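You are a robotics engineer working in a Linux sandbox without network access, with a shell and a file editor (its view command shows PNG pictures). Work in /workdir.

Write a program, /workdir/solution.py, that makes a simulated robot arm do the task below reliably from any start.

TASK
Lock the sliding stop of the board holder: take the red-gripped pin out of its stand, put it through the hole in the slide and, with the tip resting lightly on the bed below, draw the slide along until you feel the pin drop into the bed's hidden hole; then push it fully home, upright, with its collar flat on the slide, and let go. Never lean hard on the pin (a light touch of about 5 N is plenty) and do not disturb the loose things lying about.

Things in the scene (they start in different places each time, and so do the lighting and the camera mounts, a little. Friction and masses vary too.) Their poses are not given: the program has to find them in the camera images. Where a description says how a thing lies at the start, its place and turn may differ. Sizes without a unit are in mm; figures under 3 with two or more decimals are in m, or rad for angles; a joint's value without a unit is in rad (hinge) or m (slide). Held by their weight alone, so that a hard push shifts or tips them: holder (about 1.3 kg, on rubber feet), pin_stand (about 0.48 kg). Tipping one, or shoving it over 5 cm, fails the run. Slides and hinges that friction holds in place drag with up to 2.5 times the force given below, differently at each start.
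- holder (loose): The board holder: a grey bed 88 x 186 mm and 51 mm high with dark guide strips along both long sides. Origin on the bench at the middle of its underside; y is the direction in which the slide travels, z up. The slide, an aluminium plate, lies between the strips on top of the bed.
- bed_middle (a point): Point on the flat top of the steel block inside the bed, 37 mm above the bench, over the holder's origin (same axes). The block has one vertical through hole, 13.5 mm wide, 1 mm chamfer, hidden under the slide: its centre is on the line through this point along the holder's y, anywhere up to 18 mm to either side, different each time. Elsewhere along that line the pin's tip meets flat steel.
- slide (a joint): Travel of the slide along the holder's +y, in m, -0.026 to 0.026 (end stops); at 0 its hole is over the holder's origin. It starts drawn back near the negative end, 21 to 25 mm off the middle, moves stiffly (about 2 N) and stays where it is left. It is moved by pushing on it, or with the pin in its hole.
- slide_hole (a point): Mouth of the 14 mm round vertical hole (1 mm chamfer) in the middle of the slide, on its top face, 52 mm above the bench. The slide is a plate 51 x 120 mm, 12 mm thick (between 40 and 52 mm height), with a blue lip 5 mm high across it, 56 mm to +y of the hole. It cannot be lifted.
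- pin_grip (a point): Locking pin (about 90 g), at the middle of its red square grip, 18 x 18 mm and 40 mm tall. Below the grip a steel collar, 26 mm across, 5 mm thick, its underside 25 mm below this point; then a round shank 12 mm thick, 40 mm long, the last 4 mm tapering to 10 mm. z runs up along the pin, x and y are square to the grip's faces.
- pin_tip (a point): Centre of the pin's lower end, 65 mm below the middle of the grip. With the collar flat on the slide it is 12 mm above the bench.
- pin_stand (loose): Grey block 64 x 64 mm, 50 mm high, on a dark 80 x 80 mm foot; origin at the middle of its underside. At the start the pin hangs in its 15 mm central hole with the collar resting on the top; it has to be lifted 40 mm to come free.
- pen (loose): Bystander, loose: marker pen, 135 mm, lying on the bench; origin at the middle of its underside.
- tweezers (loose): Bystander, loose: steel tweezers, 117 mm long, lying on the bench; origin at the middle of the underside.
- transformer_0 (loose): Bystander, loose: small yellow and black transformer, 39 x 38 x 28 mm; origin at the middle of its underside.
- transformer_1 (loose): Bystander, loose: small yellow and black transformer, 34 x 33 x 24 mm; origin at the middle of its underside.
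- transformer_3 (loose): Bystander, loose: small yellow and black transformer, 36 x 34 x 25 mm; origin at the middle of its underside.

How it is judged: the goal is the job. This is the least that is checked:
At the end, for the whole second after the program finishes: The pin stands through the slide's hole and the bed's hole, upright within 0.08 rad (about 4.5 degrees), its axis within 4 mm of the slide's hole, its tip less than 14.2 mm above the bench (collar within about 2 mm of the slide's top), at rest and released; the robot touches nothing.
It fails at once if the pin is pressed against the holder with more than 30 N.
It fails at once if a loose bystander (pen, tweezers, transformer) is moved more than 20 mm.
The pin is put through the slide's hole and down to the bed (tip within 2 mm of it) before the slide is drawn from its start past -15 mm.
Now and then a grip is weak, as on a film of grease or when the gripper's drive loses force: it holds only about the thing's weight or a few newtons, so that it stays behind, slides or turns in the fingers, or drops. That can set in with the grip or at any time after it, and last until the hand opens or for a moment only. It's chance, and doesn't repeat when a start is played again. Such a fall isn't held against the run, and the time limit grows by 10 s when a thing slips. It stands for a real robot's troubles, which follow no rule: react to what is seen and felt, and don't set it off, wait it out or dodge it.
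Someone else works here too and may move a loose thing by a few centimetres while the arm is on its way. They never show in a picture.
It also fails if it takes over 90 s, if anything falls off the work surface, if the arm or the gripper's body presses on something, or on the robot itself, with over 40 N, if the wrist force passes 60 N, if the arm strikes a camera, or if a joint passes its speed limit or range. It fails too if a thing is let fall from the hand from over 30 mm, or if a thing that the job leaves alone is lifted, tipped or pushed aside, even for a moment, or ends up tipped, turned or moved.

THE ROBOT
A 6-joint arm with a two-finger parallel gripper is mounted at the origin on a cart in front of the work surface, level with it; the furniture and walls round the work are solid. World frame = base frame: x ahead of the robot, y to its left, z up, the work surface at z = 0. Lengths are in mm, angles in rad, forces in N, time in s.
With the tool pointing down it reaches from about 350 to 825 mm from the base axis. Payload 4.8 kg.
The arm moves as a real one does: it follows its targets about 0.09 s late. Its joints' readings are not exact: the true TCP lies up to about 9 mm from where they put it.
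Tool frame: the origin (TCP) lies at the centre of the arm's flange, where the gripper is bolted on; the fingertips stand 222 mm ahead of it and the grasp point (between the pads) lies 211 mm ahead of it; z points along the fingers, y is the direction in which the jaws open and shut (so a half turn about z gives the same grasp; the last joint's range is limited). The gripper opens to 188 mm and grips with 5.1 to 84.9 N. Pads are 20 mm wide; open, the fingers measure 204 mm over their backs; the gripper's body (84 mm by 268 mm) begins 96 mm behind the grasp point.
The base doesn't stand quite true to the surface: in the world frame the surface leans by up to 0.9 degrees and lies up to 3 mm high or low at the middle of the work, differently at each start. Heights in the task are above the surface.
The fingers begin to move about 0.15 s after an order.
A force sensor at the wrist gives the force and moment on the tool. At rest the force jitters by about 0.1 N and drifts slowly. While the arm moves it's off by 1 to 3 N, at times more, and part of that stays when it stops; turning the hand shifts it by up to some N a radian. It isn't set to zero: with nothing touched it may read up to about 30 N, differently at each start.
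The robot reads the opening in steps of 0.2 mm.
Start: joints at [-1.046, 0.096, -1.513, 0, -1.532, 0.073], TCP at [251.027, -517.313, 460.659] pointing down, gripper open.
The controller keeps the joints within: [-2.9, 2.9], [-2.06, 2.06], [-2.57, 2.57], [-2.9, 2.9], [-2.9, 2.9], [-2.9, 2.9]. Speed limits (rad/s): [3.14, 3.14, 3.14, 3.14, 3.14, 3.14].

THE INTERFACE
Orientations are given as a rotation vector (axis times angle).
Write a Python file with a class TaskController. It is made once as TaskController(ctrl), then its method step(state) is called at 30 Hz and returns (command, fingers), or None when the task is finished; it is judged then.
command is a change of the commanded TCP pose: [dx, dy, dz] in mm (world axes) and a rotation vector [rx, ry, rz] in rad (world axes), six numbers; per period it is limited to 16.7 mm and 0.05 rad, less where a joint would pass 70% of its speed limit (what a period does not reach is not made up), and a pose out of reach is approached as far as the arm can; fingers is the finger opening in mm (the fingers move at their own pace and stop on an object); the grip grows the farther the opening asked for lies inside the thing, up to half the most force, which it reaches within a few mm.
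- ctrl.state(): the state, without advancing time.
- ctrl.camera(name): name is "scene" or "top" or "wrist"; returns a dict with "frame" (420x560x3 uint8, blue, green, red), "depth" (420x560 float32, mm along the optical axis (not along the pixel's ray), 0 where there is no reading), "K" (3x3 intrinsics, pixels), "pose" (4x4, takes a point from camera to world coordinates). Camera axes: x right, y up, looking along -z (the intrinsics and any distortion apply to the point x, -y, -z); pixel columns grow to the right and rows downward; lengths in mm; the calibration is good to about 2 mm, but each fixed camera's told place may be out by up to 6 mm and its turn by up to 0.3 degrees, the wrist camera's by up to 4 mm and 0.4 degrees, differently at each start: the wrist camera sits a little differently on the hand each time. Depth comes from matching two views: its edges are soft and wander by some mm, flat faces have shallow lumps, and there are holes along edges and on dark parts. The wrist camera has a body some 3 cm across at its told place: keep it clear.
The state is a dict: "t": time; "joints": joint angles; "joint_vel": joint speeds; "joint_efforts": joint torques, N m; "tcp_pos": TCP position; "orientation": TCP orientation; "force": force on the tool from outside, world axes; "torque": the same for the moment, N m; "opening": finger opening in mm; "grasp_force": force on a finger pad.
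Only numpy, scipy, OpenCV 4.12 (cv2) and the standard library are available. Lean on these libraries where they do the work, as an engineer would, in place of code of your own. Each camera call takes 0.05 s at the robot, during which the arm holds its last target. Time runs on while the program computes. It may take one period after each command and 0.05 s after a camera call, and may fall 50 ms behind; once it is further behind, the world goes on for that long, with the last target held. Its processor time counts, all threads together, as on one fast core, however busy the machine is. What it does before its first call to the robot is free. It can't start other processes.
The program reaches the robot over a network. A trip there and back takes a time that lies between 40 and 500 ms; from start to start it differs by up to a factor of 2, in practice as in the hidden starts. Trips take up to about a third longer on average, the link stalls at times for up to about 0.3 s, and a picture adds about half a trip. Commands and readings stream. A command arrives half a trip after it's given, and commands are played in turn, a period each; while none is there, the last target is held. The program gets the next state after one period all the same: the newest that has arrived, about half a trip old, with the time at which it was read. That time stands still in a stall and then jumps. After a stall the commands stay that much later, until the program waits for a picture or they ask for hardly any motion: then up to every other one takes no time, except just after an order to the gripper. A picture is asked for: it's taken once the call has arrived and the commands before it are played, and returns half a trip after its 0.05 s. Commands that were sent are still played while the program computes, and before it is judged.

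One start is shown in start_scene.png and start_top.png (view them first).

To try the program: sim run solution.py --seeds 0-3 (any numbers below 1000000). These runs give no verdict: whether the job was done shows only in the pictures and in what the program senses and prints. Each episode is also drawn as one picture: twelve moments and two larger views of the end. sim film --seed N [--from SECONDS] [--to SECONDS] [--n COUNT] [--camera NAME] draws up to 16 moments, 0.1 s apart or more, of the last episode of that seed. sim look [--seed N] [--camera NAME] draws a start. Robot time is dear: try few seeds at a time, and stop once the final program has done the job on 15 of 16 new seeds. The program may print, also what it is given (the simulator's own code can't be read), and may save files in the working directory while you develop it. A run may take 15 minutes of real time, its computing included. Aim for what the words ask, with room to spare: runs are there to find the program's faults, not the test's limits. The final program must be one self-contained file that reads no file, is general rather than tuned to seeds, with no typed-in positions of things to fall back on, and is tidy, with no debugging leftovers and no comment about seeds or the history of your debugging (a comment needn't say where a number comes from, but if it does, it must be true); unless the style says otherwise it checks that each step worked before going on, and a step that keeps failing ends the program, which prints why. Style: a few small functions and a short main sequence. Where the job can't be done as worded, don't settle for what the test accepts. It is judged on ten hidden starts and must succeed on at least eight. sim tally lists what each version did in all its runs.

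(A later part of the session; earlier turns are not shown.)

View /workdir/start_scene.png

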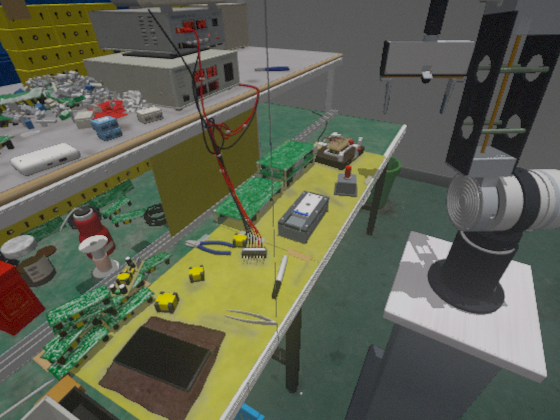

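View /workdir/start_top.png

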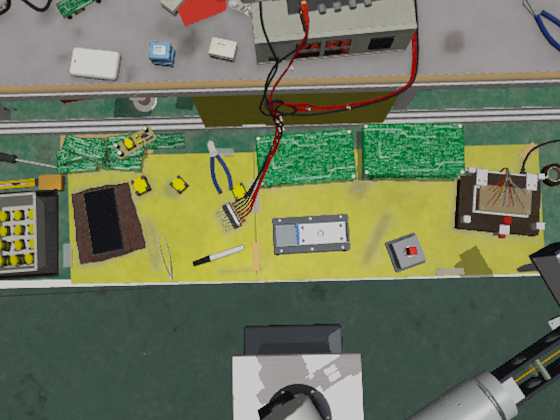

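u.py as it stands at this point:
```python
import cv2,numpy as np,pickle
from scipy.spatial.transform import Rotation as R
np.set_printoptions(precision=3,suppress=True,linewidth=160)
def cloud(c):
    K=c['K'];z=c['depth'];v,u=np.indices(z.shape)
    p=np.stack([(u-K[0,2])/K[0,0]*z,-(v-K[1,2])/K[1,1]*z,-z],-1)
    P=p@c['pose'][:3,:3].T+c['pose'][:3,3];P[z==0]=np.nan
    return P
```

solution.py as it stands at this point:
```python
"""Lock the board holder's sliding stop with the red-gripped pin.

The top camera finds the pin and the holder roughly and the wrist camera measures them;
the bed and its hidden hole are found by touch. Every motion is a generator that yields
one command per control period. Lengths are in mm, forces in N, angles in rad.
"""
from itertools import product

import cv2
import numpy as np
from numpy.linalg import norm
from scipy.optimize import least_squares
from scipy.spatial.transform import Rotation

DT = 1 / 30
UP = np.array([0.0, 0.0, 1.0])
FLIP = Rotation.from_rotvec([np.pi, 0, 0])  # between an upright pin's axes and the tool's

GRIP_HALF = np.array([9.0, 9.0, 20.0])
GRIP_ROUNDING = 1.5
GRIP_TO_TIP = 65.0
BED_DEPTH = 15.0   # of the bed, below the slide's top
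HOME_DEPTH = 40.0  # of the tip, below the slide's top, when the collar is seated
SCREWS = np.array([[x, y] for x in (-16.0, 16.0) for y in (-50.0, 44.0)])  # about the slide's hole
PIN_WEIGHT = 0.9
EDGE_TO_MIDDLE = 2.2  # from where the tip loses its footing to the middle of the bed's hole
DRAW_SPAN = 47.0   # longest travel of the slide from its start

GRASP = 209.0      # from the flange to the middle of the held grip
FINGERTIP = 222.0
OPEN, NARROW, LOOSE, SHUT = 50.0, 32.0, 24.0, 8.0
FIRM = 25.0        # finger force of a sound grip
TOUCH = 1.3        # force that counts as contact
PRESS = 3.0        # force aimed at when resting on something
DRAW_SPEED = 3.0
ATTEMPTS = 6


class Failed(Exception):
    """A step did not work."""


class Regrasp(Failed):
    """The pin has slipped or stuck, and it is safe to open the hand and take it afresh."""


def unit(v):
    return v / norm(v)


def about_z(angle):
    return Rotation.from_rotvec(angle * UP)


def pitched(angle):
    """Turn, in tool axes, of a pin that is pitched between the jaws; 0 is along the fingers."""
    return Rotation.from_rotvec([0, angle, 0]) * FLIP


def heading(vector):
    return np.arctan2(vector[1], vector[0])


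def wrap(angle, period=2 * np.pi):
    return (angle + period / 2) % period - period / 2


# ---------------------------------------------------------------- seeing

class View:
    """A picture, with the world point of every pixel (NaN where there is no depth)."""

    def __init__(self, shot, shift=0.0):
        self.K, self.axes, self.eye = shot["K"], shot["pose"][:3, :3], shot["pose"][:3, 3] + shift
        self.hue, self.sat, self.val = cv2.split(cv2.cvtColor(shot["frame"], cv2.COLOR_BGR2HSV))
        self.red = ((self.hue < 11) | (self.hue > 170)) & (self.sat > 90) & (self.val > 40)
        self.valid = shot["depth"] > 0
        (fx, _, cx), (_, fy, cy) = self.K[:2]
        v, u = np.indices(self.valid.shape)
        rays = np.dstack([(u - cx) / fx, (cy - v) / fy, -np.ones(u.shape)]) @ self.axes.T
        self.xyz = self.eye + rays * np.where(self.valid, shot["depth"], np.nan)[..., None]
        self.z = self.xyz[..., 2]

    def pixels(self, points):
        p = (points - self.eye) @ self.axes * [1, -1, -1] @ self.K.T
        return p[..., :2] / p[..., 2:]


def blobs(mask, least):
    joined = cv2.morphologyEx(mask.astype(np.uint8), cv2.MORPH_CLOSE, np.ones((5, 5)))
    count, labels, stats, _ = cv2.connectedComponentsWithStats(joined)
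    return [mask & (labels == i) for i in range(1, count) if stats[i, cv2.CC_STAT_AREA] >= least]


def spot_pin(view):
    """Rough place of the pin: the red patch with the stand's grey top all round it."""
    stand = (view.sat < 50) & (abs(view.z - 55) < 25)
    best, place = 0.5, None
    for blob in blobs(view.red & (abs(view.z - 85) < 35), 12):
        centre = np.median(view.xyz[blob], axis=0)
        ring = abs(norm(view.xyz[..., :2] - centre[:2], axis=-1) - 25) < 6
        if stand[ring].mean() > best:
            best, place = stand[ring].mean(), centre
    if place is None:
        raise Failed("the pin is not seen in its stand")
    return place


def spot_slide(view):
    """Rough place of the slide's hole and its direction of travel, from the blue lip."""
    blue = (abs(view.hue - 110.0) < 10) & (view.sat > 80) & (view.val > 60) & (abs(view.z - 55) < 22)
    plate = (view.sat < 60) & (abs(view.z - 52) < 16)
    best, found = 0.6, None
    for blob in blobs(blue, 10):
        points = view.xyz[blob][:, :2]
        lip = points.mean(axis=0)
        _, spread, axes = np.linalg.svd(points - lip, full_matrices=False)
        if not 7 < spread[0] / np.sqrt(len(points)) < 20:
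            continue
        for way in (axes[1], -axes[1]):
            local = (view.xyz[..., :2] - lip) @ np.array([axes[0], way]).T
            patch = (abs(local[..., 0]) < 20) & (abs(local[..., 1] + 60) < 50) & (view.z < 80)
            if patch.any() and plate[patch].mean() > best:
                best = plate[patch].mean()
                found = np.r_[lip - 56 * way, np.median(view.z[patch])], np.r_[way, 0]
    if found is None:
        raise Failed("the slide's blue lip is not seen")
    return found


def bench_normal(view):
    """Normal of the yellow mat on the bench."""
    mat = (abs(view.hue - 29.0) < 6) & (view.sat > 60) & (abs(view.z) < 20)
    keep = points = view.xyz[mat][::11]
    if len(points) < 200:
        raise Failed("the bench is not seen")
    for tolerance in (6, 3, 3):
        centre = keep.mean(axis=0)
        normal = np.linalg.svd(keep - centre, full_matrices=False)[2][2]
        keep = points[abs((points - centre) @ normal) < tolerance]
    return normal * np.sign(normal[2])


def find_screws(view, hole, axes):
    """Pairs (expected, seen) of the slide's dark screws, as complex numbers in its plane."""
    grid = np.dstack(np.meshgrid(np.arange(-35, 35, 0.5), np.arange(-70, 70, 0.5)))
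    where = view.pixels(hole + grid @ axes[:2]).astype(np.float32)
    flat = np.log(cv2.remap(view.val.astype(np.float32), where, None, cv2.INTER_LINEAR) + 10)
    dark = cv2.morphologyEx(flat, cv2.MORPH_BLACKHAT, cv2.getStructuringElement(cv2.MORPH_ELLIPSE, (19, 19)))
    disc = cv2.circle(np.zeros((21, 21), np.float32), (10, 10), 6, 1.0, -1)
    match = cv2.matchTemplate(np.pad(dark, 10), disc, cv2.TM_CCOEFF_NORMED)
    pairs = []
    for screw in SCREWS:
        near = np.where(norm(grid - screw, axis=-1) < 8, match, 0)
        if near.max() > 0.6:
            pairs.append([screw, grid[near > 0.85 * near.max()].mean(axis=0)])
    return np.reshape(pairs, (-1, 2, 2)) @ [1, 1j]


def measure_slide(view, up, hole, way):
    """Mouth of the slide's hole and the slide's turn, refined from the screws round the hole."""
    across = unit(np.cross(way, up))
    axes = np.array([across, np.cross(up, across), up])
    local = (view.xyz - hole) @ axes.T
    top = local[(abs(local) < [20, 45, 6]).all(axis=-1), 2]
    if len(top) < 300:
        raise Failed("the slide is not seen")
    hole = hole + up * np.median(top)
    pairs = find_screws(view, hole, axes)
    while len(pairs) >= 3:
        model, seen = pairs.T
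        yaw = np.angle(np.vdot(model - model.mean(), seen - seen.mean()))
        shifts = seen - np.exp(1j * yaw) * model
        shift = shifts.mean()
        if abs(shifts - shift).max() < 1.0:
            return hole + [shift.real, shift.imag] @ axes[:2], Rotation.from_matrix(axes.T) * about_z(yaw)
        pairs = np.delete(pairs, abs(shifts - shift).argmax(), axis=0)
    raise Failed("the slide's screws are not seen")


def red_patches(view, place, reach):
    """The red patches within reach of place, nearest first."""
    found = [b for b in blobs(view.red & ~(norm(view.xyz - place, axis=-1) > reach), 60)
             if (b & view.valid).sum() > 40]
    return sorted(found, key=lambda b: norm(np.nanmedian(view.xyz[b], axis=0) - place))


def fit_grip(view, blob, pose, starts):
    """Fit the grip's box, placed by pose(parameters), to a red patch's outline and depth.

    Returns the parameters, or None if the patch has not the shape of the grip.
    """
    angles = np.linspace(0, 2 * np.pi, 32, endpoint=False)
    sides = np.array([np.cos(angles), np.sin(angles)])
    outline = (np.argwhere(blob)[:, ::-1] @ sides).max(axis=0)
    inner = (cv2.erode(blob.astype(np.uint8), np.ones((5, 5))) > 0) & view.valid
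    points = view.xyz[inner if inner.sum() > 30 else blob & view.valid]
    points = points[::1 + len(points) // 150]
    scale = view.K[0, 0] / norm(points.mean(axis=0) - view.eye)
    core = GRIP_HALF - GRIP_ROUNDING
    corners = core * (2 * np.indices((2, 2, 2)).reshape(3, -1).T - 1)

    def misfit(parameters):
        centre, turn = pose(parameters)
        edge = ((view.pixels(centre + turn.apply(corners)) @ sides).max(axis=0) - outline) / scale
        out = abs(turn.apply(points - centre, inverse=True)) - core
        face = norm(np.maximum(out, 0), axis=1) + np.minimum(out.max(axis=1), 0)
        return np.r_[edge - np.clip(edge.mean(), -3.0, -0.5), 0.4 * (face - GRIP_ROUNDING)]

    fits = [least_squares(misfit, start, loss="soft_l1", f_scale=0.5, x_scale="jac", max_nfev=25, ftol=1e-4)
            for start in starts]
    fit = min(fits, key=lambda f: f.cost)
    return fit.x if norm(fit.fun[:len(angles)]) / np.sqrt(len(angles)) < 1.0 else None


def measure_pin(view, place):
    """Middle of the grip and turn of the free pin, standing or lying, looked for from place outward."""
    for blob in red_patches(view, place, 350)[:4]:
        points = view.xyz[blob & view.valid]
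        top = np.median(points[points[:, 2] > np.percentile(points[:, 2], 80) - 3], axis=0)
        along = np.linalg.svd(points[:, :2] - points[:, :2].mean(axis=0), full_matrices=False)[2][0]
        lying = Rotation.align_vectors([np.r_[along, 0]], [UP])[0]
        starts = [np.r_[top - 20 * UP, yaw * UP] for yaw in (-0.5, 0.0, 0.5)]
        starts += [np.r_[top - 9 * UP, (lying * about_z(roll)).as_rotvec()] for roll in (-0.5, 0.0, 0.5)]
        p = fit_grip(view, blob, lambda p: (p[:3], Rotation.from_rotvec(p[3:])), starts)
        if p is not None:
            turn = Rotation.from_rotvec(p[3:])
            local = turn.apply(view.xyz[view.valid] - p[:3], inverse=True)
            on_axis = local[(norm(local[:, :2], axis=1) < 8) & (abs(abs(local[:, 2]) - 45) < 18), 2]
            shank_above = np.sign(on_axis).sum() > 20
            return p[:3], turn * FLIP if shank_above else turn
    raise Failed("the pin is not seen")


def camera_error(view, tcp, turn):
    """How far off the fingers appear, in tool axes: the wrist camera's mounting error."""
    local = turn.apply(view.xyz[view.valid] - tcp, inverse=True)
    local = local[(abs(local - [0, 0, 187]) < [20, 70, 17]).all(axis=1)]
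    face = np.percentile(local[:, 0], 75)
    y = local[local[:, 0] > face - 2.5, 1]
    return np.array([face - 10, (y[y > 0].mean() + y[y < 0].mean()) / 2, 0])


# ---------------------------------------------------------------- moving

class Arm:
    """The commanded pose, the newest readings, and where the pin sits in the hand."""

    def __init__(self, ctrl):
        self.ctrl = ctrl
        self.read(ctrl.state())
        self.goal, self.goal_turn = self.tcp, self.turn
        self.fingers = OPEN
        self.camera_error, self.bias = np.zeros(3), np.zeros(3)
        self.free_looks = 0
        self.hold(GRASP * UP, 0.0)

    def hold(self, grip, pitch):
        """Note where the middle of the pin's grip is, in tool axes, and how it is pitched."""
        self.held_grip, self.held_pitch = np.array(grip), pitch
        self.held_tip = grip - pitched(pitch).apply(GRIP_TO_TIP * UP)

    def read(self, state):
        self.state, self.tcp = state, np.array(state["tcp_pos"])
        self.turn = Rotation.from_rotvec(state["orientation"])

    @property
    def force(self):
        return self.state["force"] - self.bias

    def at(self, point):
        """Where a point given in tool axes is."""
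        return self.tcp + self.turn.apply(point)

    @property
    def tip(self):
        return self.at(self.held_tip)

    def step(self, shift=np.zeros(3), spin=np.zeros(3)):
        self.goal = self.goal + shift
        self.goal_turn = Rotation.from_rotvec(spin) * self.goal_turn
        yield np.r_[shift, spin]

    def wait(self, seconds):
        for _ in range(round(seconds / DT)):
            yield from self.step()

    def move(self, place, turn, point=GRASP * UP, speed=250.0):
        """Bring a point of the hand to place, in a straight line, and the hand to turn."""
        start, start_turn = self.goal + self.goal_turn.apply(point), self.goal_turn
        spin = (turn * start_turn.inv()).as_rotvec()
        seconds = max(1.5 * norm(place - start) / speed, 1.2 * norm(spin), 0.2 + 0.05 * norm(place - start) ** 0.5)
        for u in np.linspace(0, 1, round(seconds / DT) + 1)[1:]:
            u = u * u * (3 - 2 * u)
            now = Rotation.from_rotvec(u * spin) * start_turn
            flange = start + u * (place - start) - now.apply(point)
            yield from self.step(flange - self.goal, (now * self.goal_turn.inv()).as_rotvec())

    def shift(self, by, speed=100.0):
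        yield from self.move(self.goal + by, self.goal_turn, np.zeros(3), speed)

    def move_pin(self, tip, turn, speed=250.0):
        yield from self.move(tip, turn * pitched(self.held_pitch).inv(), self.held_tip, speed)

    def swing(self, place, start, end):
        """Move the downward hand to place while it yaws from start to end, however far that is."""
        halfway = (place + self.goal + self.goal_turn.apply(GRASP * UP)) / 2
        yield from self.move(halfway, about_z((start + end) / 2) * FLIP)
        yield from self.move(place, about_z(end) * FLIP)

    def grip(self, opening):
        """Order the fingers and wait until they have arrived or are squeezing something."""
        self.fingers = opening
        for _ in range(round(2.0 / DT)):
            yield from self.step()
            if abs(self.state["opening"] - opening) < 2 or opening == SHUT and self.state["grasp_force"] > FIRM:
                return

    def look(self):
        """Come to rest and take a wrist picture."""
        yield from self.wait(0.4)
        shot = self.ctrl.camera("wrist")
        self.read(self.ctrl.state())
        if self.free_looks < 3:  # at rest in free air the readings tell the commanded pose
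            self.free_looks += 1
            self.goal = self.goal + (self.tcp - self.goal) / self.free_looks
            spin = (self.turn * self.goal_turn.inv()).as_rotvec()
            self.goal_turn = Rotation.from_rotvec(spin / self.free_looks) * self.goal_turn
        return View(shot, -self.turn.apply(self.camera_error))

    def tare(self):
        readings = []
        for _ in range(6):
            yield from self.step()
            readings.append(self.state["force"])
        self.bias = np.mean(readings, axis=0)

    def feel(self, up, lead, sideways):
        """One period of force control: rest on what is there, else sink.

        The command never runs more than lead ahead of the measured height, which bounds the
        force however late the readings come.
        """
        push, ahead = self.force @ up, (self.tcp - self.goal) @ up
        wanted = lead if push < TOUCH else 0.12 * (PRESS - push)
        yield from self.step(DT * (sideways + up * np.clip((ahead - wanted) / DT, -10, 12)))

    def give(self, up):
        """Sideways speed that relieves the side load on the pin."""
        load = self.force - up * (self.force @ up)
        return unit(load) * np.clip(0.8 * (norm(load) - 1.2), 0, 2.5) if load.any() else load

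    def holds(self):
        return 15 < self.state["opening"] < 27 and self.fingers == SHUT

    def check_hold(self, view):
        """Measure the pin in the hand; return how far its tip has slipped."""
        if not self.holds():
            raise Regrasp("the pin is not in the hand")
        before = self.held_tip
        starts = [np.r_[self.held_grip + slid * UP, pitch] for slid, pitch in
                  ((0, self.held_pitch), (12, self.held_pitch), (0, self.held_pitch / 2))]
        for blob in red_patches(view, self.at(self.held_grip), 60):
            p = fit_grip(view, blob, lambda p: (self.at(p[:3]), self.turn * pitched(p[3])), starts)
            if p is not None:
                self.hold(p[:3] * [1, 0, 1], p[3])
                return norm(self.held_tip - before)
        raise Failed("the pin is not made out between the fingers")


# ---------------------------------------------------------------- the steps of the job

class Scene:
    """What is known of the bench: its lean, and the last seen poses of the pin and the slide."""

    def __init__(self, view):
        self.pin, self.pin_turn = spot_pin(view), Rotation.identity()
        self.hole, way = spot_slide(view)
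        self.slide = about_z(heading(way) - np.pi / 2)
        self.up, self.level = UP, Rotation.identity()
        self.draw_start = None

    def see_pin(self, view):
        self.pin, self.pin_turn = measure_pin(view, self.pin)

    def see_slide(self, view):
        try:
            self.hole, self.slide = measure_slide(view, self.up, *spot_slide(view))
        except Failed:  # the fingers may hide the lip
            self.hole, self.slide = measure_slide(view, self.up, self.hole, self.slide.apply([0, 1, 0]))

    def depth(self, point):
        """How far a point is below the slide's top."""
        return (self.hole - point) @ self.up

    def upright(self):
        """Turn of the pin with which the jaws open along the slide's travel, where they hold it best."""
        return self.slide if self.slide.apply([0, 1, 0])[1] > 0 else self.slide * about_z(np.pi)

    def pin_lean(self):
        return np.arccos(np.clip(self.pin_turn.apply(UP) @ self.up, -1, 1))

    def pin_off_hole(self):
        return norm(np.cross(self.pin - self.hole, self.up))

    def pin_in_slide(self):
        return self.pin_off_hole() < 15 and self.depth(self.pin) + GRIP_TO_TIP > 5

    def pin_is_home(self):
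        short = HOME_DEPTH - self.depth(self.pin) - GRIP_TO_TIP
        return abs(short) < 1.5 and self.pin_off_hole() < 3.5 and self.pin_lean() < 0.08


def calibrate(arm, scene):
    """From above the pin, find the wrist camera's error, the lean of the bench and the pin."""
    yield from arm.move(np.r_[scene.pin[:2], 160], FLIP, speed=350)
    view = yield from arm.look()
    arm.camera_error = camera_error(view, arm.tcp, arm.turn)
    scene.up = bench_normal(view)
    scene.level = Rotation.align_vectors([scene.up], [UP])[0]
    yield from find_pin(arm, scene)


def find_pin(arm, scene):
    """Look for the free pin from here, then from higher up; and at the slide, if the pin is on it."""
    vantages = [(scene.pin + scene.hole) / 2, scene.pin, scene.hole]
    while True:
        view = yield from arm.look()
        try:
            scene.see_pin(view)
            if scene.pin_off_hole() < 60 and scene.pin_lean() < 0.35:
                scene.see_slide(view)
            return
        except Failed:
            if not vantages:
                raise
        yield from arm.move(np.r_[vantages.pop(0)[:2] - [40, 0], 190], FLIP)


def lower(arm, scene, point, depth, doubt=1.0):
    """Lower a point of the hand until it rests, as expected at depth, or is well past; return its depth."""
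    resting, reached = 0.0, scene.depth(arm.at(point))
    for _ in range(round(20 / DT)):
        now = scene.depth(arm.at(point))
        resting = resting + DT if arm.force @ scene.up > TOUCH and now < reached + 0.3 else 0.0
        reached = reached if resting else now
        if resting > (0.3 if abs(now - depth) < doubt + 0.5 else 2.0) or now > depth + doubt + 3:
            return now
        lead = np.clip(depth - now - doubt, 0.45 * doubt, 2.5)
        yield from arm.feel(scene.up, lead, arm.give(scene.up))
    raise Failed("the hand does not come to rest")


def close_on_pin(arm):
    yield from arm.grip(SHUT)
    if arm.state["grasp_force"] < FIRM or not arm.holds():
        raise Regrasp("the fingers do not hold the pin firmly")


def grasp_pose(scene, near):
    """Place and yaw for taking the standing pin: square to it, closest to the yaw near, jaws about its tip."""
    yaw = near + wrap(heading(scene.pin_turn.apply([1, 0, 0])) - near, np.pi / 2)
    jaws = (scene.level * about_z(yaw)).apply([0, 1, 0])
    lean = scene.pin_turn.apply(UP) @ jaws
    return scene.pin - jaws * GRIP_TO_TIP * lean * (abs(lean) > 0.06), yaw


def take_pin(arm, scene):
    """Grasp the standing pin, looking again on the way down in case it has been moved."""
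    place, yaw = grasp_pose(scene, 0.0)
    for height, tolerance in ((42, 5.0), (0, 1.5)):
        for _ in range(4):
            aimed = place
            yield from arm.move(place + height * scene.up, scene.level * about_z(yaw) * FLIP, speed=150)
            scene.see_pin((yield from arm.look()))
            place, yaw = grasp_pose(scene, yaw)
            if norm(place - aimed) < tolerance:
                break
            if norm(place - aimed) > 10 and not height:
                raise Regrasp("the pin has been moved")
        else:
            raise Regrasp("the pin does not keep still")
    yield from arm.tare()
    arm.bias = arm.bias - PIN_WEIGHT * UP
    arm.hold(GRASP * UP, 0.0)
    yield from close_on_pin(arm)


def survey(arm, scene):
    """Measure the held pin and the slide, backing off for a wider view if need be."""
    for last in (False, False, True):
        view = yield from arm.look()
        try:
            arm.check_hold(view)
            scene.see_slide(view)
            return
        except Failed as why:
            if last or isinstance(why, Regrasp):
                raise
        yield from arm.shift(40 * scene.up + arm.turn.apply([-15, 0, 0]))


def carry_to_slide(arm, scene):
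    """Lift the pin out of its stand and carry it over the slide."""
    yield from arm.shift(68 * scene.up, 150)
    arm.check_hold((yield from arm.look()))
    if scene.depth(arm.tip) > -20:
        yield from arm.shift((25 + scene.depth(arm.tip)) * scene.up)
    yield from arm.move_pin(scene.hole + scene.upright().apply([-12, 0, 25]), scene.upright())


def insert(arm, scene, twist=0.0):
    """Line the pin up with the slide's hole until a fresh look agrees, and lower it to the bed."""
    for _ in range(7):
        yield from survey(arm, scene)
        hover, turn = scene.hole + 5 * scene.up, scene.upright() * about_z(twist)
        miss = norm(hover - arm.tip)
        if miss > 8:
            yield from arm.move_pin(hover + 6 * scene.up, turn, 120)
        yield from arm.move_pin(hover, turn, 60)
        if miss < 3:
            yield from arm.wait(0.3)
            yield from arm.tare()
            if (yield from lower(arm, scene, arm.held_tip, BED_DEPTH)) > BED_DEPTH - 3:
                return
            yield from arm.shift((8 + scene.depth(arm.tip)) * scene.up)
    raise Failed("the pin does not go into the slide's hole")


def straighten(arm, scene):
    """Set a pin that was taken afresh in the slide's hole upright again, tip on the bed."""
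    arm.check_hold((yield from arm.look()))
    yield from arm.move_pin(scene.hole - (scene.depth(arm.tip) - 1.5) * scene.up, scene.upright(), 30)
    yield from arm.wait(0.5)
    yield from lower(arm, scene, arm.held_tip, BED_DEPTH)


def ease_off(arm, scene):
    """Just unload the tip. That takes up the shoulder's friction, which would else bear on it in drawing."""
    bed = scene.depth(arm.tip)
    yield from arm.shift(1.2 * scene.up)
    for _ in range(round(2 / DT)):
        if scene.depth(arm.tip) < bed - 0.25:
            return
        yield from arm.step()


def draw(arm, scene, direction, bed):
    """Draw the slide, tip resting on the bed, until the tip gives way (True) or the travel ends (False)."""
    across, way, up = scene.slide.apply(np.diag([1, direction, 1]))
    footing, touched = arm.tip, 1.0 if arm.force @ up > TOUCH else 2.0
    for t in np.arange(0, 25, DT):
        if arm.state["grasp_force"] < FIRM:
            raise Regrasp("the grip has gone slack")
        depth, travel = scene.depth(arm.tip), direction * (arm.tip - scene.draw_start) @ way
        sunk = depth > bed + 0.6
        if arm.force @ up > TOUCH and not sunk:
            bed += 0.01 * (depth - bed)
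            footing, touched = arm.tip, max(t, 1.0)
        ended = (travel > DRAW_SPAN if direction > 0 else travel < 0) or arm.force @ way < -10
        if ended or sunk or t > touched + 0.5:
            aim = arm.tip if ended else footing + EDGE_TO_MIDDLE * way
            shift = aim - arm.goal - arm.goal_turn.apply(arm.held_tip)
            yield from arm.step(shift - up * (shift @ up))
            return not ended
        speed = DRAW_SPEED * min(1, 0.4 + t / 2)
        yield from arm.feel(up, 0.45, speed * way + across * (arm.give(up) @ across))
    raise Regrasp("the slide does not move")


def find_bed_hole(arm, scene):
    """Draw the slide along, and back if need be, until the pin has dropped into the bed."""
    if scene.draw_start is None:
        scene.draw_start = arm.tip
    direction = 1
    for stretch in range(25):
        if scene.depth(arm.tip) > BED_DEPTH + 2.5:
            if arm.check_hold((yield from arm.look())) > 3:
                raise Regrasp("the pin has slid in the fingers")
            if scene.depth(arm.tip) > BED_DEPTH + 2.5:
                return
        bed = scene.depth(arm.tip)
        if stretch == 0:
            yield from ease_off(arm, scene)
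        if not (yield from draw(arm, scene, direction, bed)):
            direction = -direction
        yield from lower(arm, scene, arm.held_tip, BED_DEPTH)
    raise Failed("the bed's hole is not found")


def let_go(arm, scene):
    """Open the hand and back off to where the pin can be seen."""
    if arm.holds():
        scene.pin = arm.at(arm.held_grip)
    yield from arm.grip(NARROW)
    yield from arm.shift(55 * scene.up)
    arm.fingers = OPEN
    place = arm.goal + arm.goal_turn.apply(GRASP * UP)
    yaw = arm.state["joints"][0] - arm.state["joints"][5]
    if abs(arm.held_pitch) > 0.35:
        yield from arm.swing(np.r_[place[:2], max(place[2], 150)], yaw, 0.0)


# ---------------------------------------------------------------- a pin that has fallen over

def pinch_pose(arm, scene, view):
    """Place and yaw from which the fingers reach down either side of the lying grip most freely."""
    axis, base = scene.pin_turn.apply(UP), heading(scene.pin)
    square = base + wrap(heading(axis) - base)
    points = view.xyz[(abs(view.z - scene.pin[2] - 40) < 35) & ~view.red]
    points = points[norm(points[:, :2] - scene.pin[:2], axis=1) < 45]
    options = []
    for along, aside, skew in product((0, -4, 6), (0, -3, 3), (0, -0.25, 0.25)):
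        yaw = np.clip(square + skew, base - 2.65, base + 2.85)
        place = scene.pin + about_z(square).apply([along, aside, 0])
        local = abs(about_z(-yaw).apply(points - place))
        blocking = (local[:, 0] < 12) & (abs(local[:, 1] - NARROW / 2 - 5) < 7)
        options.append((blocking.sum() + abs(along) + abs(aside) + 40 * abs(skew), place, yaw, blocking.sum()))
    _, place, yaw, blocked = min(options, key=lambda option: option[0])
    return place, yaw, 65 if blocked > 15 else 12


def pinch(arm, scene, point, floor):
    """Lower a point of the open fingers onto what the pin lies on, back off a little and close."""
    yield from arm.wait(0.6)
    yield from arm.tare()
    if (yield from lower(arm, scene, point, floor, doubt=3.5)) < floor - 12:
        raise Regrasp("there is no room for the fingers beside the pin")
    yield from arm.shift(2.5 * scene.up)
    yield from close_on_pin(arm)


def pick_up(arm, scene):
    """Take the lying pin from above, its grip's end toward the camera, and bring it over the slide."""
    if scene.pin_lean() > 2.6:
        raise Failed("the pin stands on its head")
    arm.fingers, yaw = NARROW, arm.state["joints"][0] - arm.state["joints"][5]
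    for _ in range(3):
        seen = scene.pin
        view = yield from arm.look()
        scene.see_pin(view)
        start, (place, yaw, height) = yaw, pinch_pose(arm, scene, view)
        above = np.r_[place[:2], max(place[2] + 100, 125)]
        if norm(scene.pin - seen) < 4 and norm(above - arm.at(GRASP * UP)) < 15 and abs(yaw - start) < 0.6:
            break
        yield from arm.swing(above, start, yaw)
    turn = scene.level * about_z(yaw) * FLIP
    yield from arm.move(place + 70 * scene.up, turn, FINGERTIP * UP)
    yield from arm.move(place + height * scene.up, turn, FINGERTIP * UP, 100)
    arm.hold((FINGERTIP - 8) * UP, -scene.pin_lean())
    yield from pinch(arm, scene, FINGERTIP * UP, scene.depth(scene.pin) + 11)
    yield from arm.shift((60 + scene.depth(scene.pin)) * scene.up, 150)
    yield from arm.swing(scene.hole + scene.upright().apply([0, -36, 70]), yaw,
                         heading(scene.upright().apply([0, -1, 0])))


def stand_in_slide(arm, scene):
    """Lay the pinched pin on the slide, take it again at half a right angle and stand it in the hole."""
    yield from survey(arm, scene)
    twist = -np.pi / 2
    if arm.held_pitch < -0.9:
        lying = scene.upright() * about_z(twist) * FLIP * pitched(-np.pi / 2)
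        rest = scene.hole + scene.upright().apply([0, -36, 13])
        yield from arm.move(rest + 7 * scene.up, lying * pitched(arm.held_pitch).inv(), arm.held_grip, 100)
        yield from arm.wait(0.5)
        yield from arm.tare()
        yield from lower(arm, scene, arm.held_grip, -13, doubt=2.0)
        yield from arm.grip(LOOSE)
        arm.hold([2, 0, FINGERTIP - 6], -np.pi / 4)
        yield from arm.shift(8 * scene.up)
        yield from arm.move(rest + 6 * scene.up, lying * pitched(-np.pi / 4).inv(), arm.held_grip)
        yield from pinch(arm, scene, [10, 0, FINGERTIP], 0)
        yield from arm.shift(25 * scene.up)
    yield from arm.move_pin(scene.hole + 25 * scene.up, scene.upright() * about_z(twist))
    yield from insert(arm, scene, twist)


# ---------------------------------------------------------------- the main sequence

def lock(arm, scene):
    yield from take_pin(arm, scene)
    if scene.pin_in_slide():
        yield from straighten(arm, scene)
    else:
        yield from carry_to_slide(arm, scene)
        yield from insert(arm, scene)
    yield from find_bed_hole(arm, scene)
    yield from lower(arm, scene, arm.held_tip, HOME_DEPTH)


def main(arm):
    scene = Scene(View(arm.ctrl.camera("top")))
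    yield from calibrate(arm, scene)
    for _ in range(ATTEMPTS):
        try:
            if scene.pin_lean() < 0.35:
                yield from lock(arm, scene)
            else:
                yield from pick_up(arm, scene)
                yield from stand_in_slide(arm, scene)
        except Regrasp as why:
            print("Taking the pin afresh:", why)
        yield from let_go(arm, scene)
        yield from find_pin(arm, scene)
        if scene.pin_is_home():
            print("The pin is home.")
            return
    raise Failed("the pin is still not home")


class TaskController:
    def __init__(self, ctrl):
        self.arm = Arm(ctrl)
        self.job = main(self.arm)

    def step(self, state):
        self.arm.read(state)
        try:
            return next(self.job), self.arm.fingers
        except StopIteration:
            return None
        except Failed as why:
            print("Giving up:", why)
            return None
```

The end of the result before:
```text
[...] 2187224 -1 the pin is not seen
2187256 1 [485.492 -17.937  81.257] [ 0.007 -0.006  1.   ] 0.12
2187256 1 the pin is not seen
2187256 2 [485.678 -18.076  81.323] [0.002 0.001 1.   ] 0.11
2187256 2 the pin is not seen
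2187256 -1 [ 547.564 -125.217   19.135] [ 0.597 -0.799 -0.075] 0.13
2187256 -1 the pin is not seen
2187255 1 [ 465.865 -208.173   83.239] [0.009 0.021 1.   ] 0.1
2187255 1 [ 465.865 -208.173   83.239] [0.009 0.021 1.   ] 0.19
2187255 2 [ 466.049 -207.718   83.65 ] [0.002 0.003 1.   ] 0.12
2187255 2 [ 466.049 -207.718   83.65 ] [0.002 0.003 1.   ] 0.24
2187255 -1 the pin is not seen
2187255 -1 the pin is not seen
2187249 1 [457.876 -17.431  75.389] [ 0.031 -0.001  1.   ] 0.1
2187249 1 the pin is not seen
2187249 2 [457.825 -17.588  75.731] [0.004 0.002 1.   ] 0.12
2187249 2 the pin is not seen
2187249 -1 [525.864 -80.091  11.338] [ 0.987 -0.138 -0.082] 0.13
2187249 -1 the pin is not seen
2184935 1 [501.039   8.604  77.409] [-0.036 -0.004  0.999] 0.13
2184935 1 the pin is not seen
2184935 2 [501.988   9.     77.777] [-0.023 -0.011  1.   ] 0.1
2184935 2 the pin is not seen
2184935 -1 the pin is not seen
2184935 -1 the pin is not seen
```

```bash
cd /workdir; cat > a11.py <<'E'
from u import *
import solution as S
L,P=pickle.load(open('logs/2187255.pkl','rb'))
v=S.View(P[-1][1]);bs=S.red_patches(v,np.array([450,-150,50]),350);print([(b.sum(),np.nanmedian(v.xyz[b],axis=0)) for b in bs])
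ls=S.least_squares
def f(*a,**k):
    r=ls(*a,**k);print(r.x,round(r.cost,1),np.sqrt((r.fun[:32]**2).mean()).round(2),r.nfev);return r
S.least_squares=f
try:S.measure_pin(v,np.array([450,-150,50]))
except: pass
im=P[-1][1]['frame'].copy();i2=im.copy();i2[v.red]=(255,255,0)
cv2.imwrite('m.png',cv2.resize(np.hstack([im[150:260,250:350],i2[150:260,250:350]]),None,fx=6,fy=6,interpolation=0))
E
python3 a11.py
```

View /workdir/m.png

```text
[(np.int64(404), array([ 421.516, -110.03 ,   27.51 ])), (np.int64(1313), array([576.15 ,  76.003,  61.35 ]))]
[ 418.636 -112.657    8.381   -0.09    -0.045   -0.418] 50.7 2.14 13
[ 418.965 -112.398    8.417   -0.131   -0.018   -0.226] 50.3 2.06 11
[ 418.904 -111.963    8.304   -0.147    0.01     0.54 ] 53.5 2.63 16
[ 419.769 -110.84    18.665   -0.208   -1.642   -0.166] 25.0 1.94 9
[ 419.771 -110.841   18.665   -0.208   -1.642   -0.166] 25.0 1.94 8
[ 419.772 -110.84    18.666   -0.209   -1.641   -0.166] 25.0 1.94 15
[599.815  64.212  68.378  -1.056   0.901  -1.661] 1133.8 51.12 25
[592.083  69.587  74.201   1.107   1.233   0.847] 1090.2 47.62 25
[598.97   64.738  67.688  -0.128   1.211  -0.322] 1133.4 50.77 25
[592.015  69.123  75.189  -2.623  -2.893  -2.065] 1091.0 47.59 25
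[595.285  66.37   76.191  -1.444  -0.886   1.252] 1099.9 48.75 25
[591.191  69.946  74.119  -0.352  -1.517   0.08 ] 1089.6 47.36 23
```

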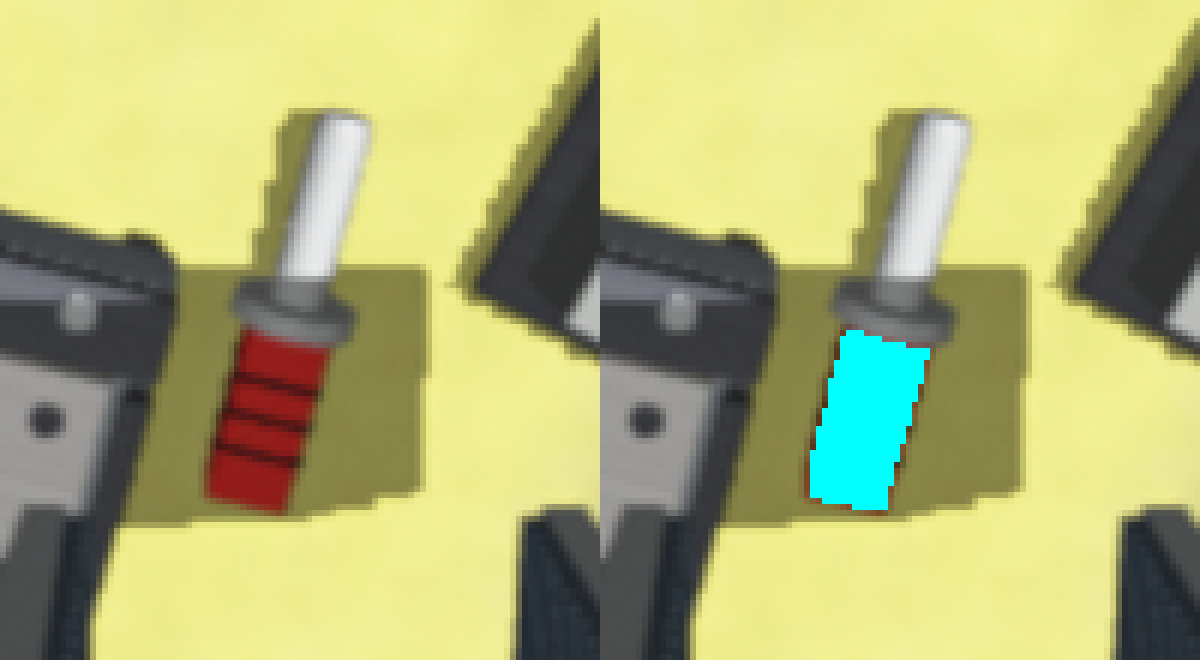

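```bash
cd /workdir; sed -i 's/np.clip(edge.mean(), -3.0, -0.5)/np.clip(edge.mean(), -2.5, 0.0)/' solution.py; cat > a12.py <<'E'
from u import *
import solution as S,glob
ls=S.least_squares;rs=[]
def f(*a,**k):
    r=ls(*a,**k);rs.append((round(r.cost,1),np.sqrt((r.fun[:32]**2).mean()).round(2),np.sqrt((r.fun[32:]**2).mean()).round(2),r.x[:3].round().tolist()));return r
S.least_squares=f
rp=S.red_patches
shots=[pickle.load(open('logs/2187255.pkl','rb'))[1][-1][1]]+[p[1] for p in pickle.load(open('d1.pkl','rb'))[1][:4]]+[pickle.load(open(f,'rb'))[1][i][1] for f in sorted(glob.glob('logs/*'))[:22:2] for i in(1,)]
for c in shots:
    v=S.View(c)
    for b in rp(v,np.array([450,-300,50]),350):
        S.red_patches=lambda *a:[b];rs.clear()
        try:S.measure_pin(v,0)
        except S.Failed: pass
        print(b.sum(),*min(rs))
E
python3 a12.py
```

```text
404 18.9 1.53 0.31 [420.0, -111.0, 19.0]
68 92.8 6.89 0.89 [424.0, -511.0, 56.0]
495 25.0 1.26 0.65 [458.0, -515.0, 84.0]
587 6.9 0.28 0.33 [417.0, -81.0, 80.0]
458 551.5 25.62 5.95 [552.0, -501.0, 77.0]
167 127.2 7.71 1.36 [525.0, -529.0, 76.0]
131 100.9 7.43 0.7 [425.0, -514.0, 59.0]
106 126.1 11.21 1.01 [453.0, -505.0, 77.0]
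1244 5.1 0.3 0.24 [417.0, -82.0, 80.0]
1935 5.2 0.31 0.25 [417.0, -81.0, 80.0]
87 89.7 6.82 0.75 [425.0, -513.0, 59.0]
227 123.0 5.15 3.08 [526.0, -488.0, 77.0]
554 24.7 1.21 0.62 [458.0, -516.0, 85.0]
802 7.0 0.33 0.32 [417.0, -81.0, 80.0]
581 5.0 0.23 0.3 [398.0, -363.0, 74.0]
137 46.3 3.73 0.6 [416.0, -515.0, 48.0]
703 22.0 1.16 0.55 [456.0, -520.0, 77.0]
725 568.3 25.11 5.95 [550.0, -506.0, 71.0]
276 177.7 8.75 1.89 [523.0, -532.0, 70.0]
622 4.5 0.24 0.25 [439.0, 22.0, 77.0]
551 3.5 0.18 0.25 [478.0, -83.0, 77.0]
625 5.0 0.25 0.27 [439.0, 22.0, 77.0]
551 4.2 0.18 0.28 [478.0, -83.0, 77.0]
605 5.0 0.26 0.27 [440.0, -285.0, 77.0]
146 95.8 8.18 0.59 [516.0, -488.0, 76.0]
88 84.4 5.67 1.43 [539.0, -497.0, 69.0]
118 99.2 6.8 0.97 [422.0, -515.0, 57.0]
320 64.6 5.09 0.73 [454.0, -517.0, 82.0]
347 12.1 1.24 0.27 [445.0, 44.0, 81.0]
561 5.0 0.3 0.29 [437.0, 0.0, 78.0]
589 6.0 0.33 0.29 [425.0, -17.0, 85.0]
603 4.4 0.25 0.25 [501.0, 9.0, 77.0]
599 6.1 0.28 0.32 [501.0, 9.0, 77.0]
```

```bash
cd /workdir; python3 - <<'E'
s=open('solution.py').read()
def rep(a,b):
    global s
    assert a in s,a
    s=s.replace(a,b)
rep("np.sqrt(len(angles)) < 1.0","np.sqrt(len(angles)) < 2.2")
rep("def measure_pin(view, place):","def measure_pin(view, place, other_red):")
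rep('''    for blob in red_patches(view, place, 350)[:4]:
        points = view.xyz[blob & view.valid]
''','''    for blob in red_patches(view, place, 350):
        points = view.xyz[blob & view.valid]
        if (norm(other_red - np.median(points, axis=0), axis=1) < 28).any():
            continue
''')
rep("measure_pin(view, self.pin)","measure_pin(view, self.pin, self.other_red)")
rep("        self.hole, way = spot_slide(view)\n","        self.other_red = view.xyz[view.red & (norm(view.xyz - self.pin, axis=-1) > 70)]\n        self.hole, way = spot_slide(view)\n")
open('solution.py','w').write(s)
E
python3 - <<'E'
from u import *
import solution as S,glob
r=[]
for f in sorted(glob.glob('logs/*'))[:22:2]:
    P=pickle.load(open(f,'rb'))[1];c=P[1][1];v=S.View(c);sc=S.Scene(S.View(P[0][1]));b=S.red_patches(v,sc.pin,60)[0];print(f,b.sum(),len(sc.other_red))
    y,x=np.argwhere(b).mean(0).astype(int);im=c['frame'].copy();i2=im.copy();i2[v.red]=(255,255,0);r.append(np.vstack([im[y-30:y+30,x-25:x+25],i2[y-30:y+30,x-25:x+25]]))
cv2.imwrite('m.png',cv2.resize(np.hstack(r),None,fx=3,fy=3,interpolation=0))
E
```

View /workdir/m.png

```text
logs/2178571.pkl 581 3718
logs/2178629.pkl 622 2873
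logs/2179997.pkl 551 3013
logs/2180204.pkl 625 2873
logs/2181675.pkl 551 3013
logs/2183572.pkl 605 3884
logs/2183620.pkl 617 2940
logs/2184237.pkl 561 4423
logs/2184537.pkl 589 2657
logs/2184935.pkl 603 2427
logs/2187224.pkl 599 2427
```

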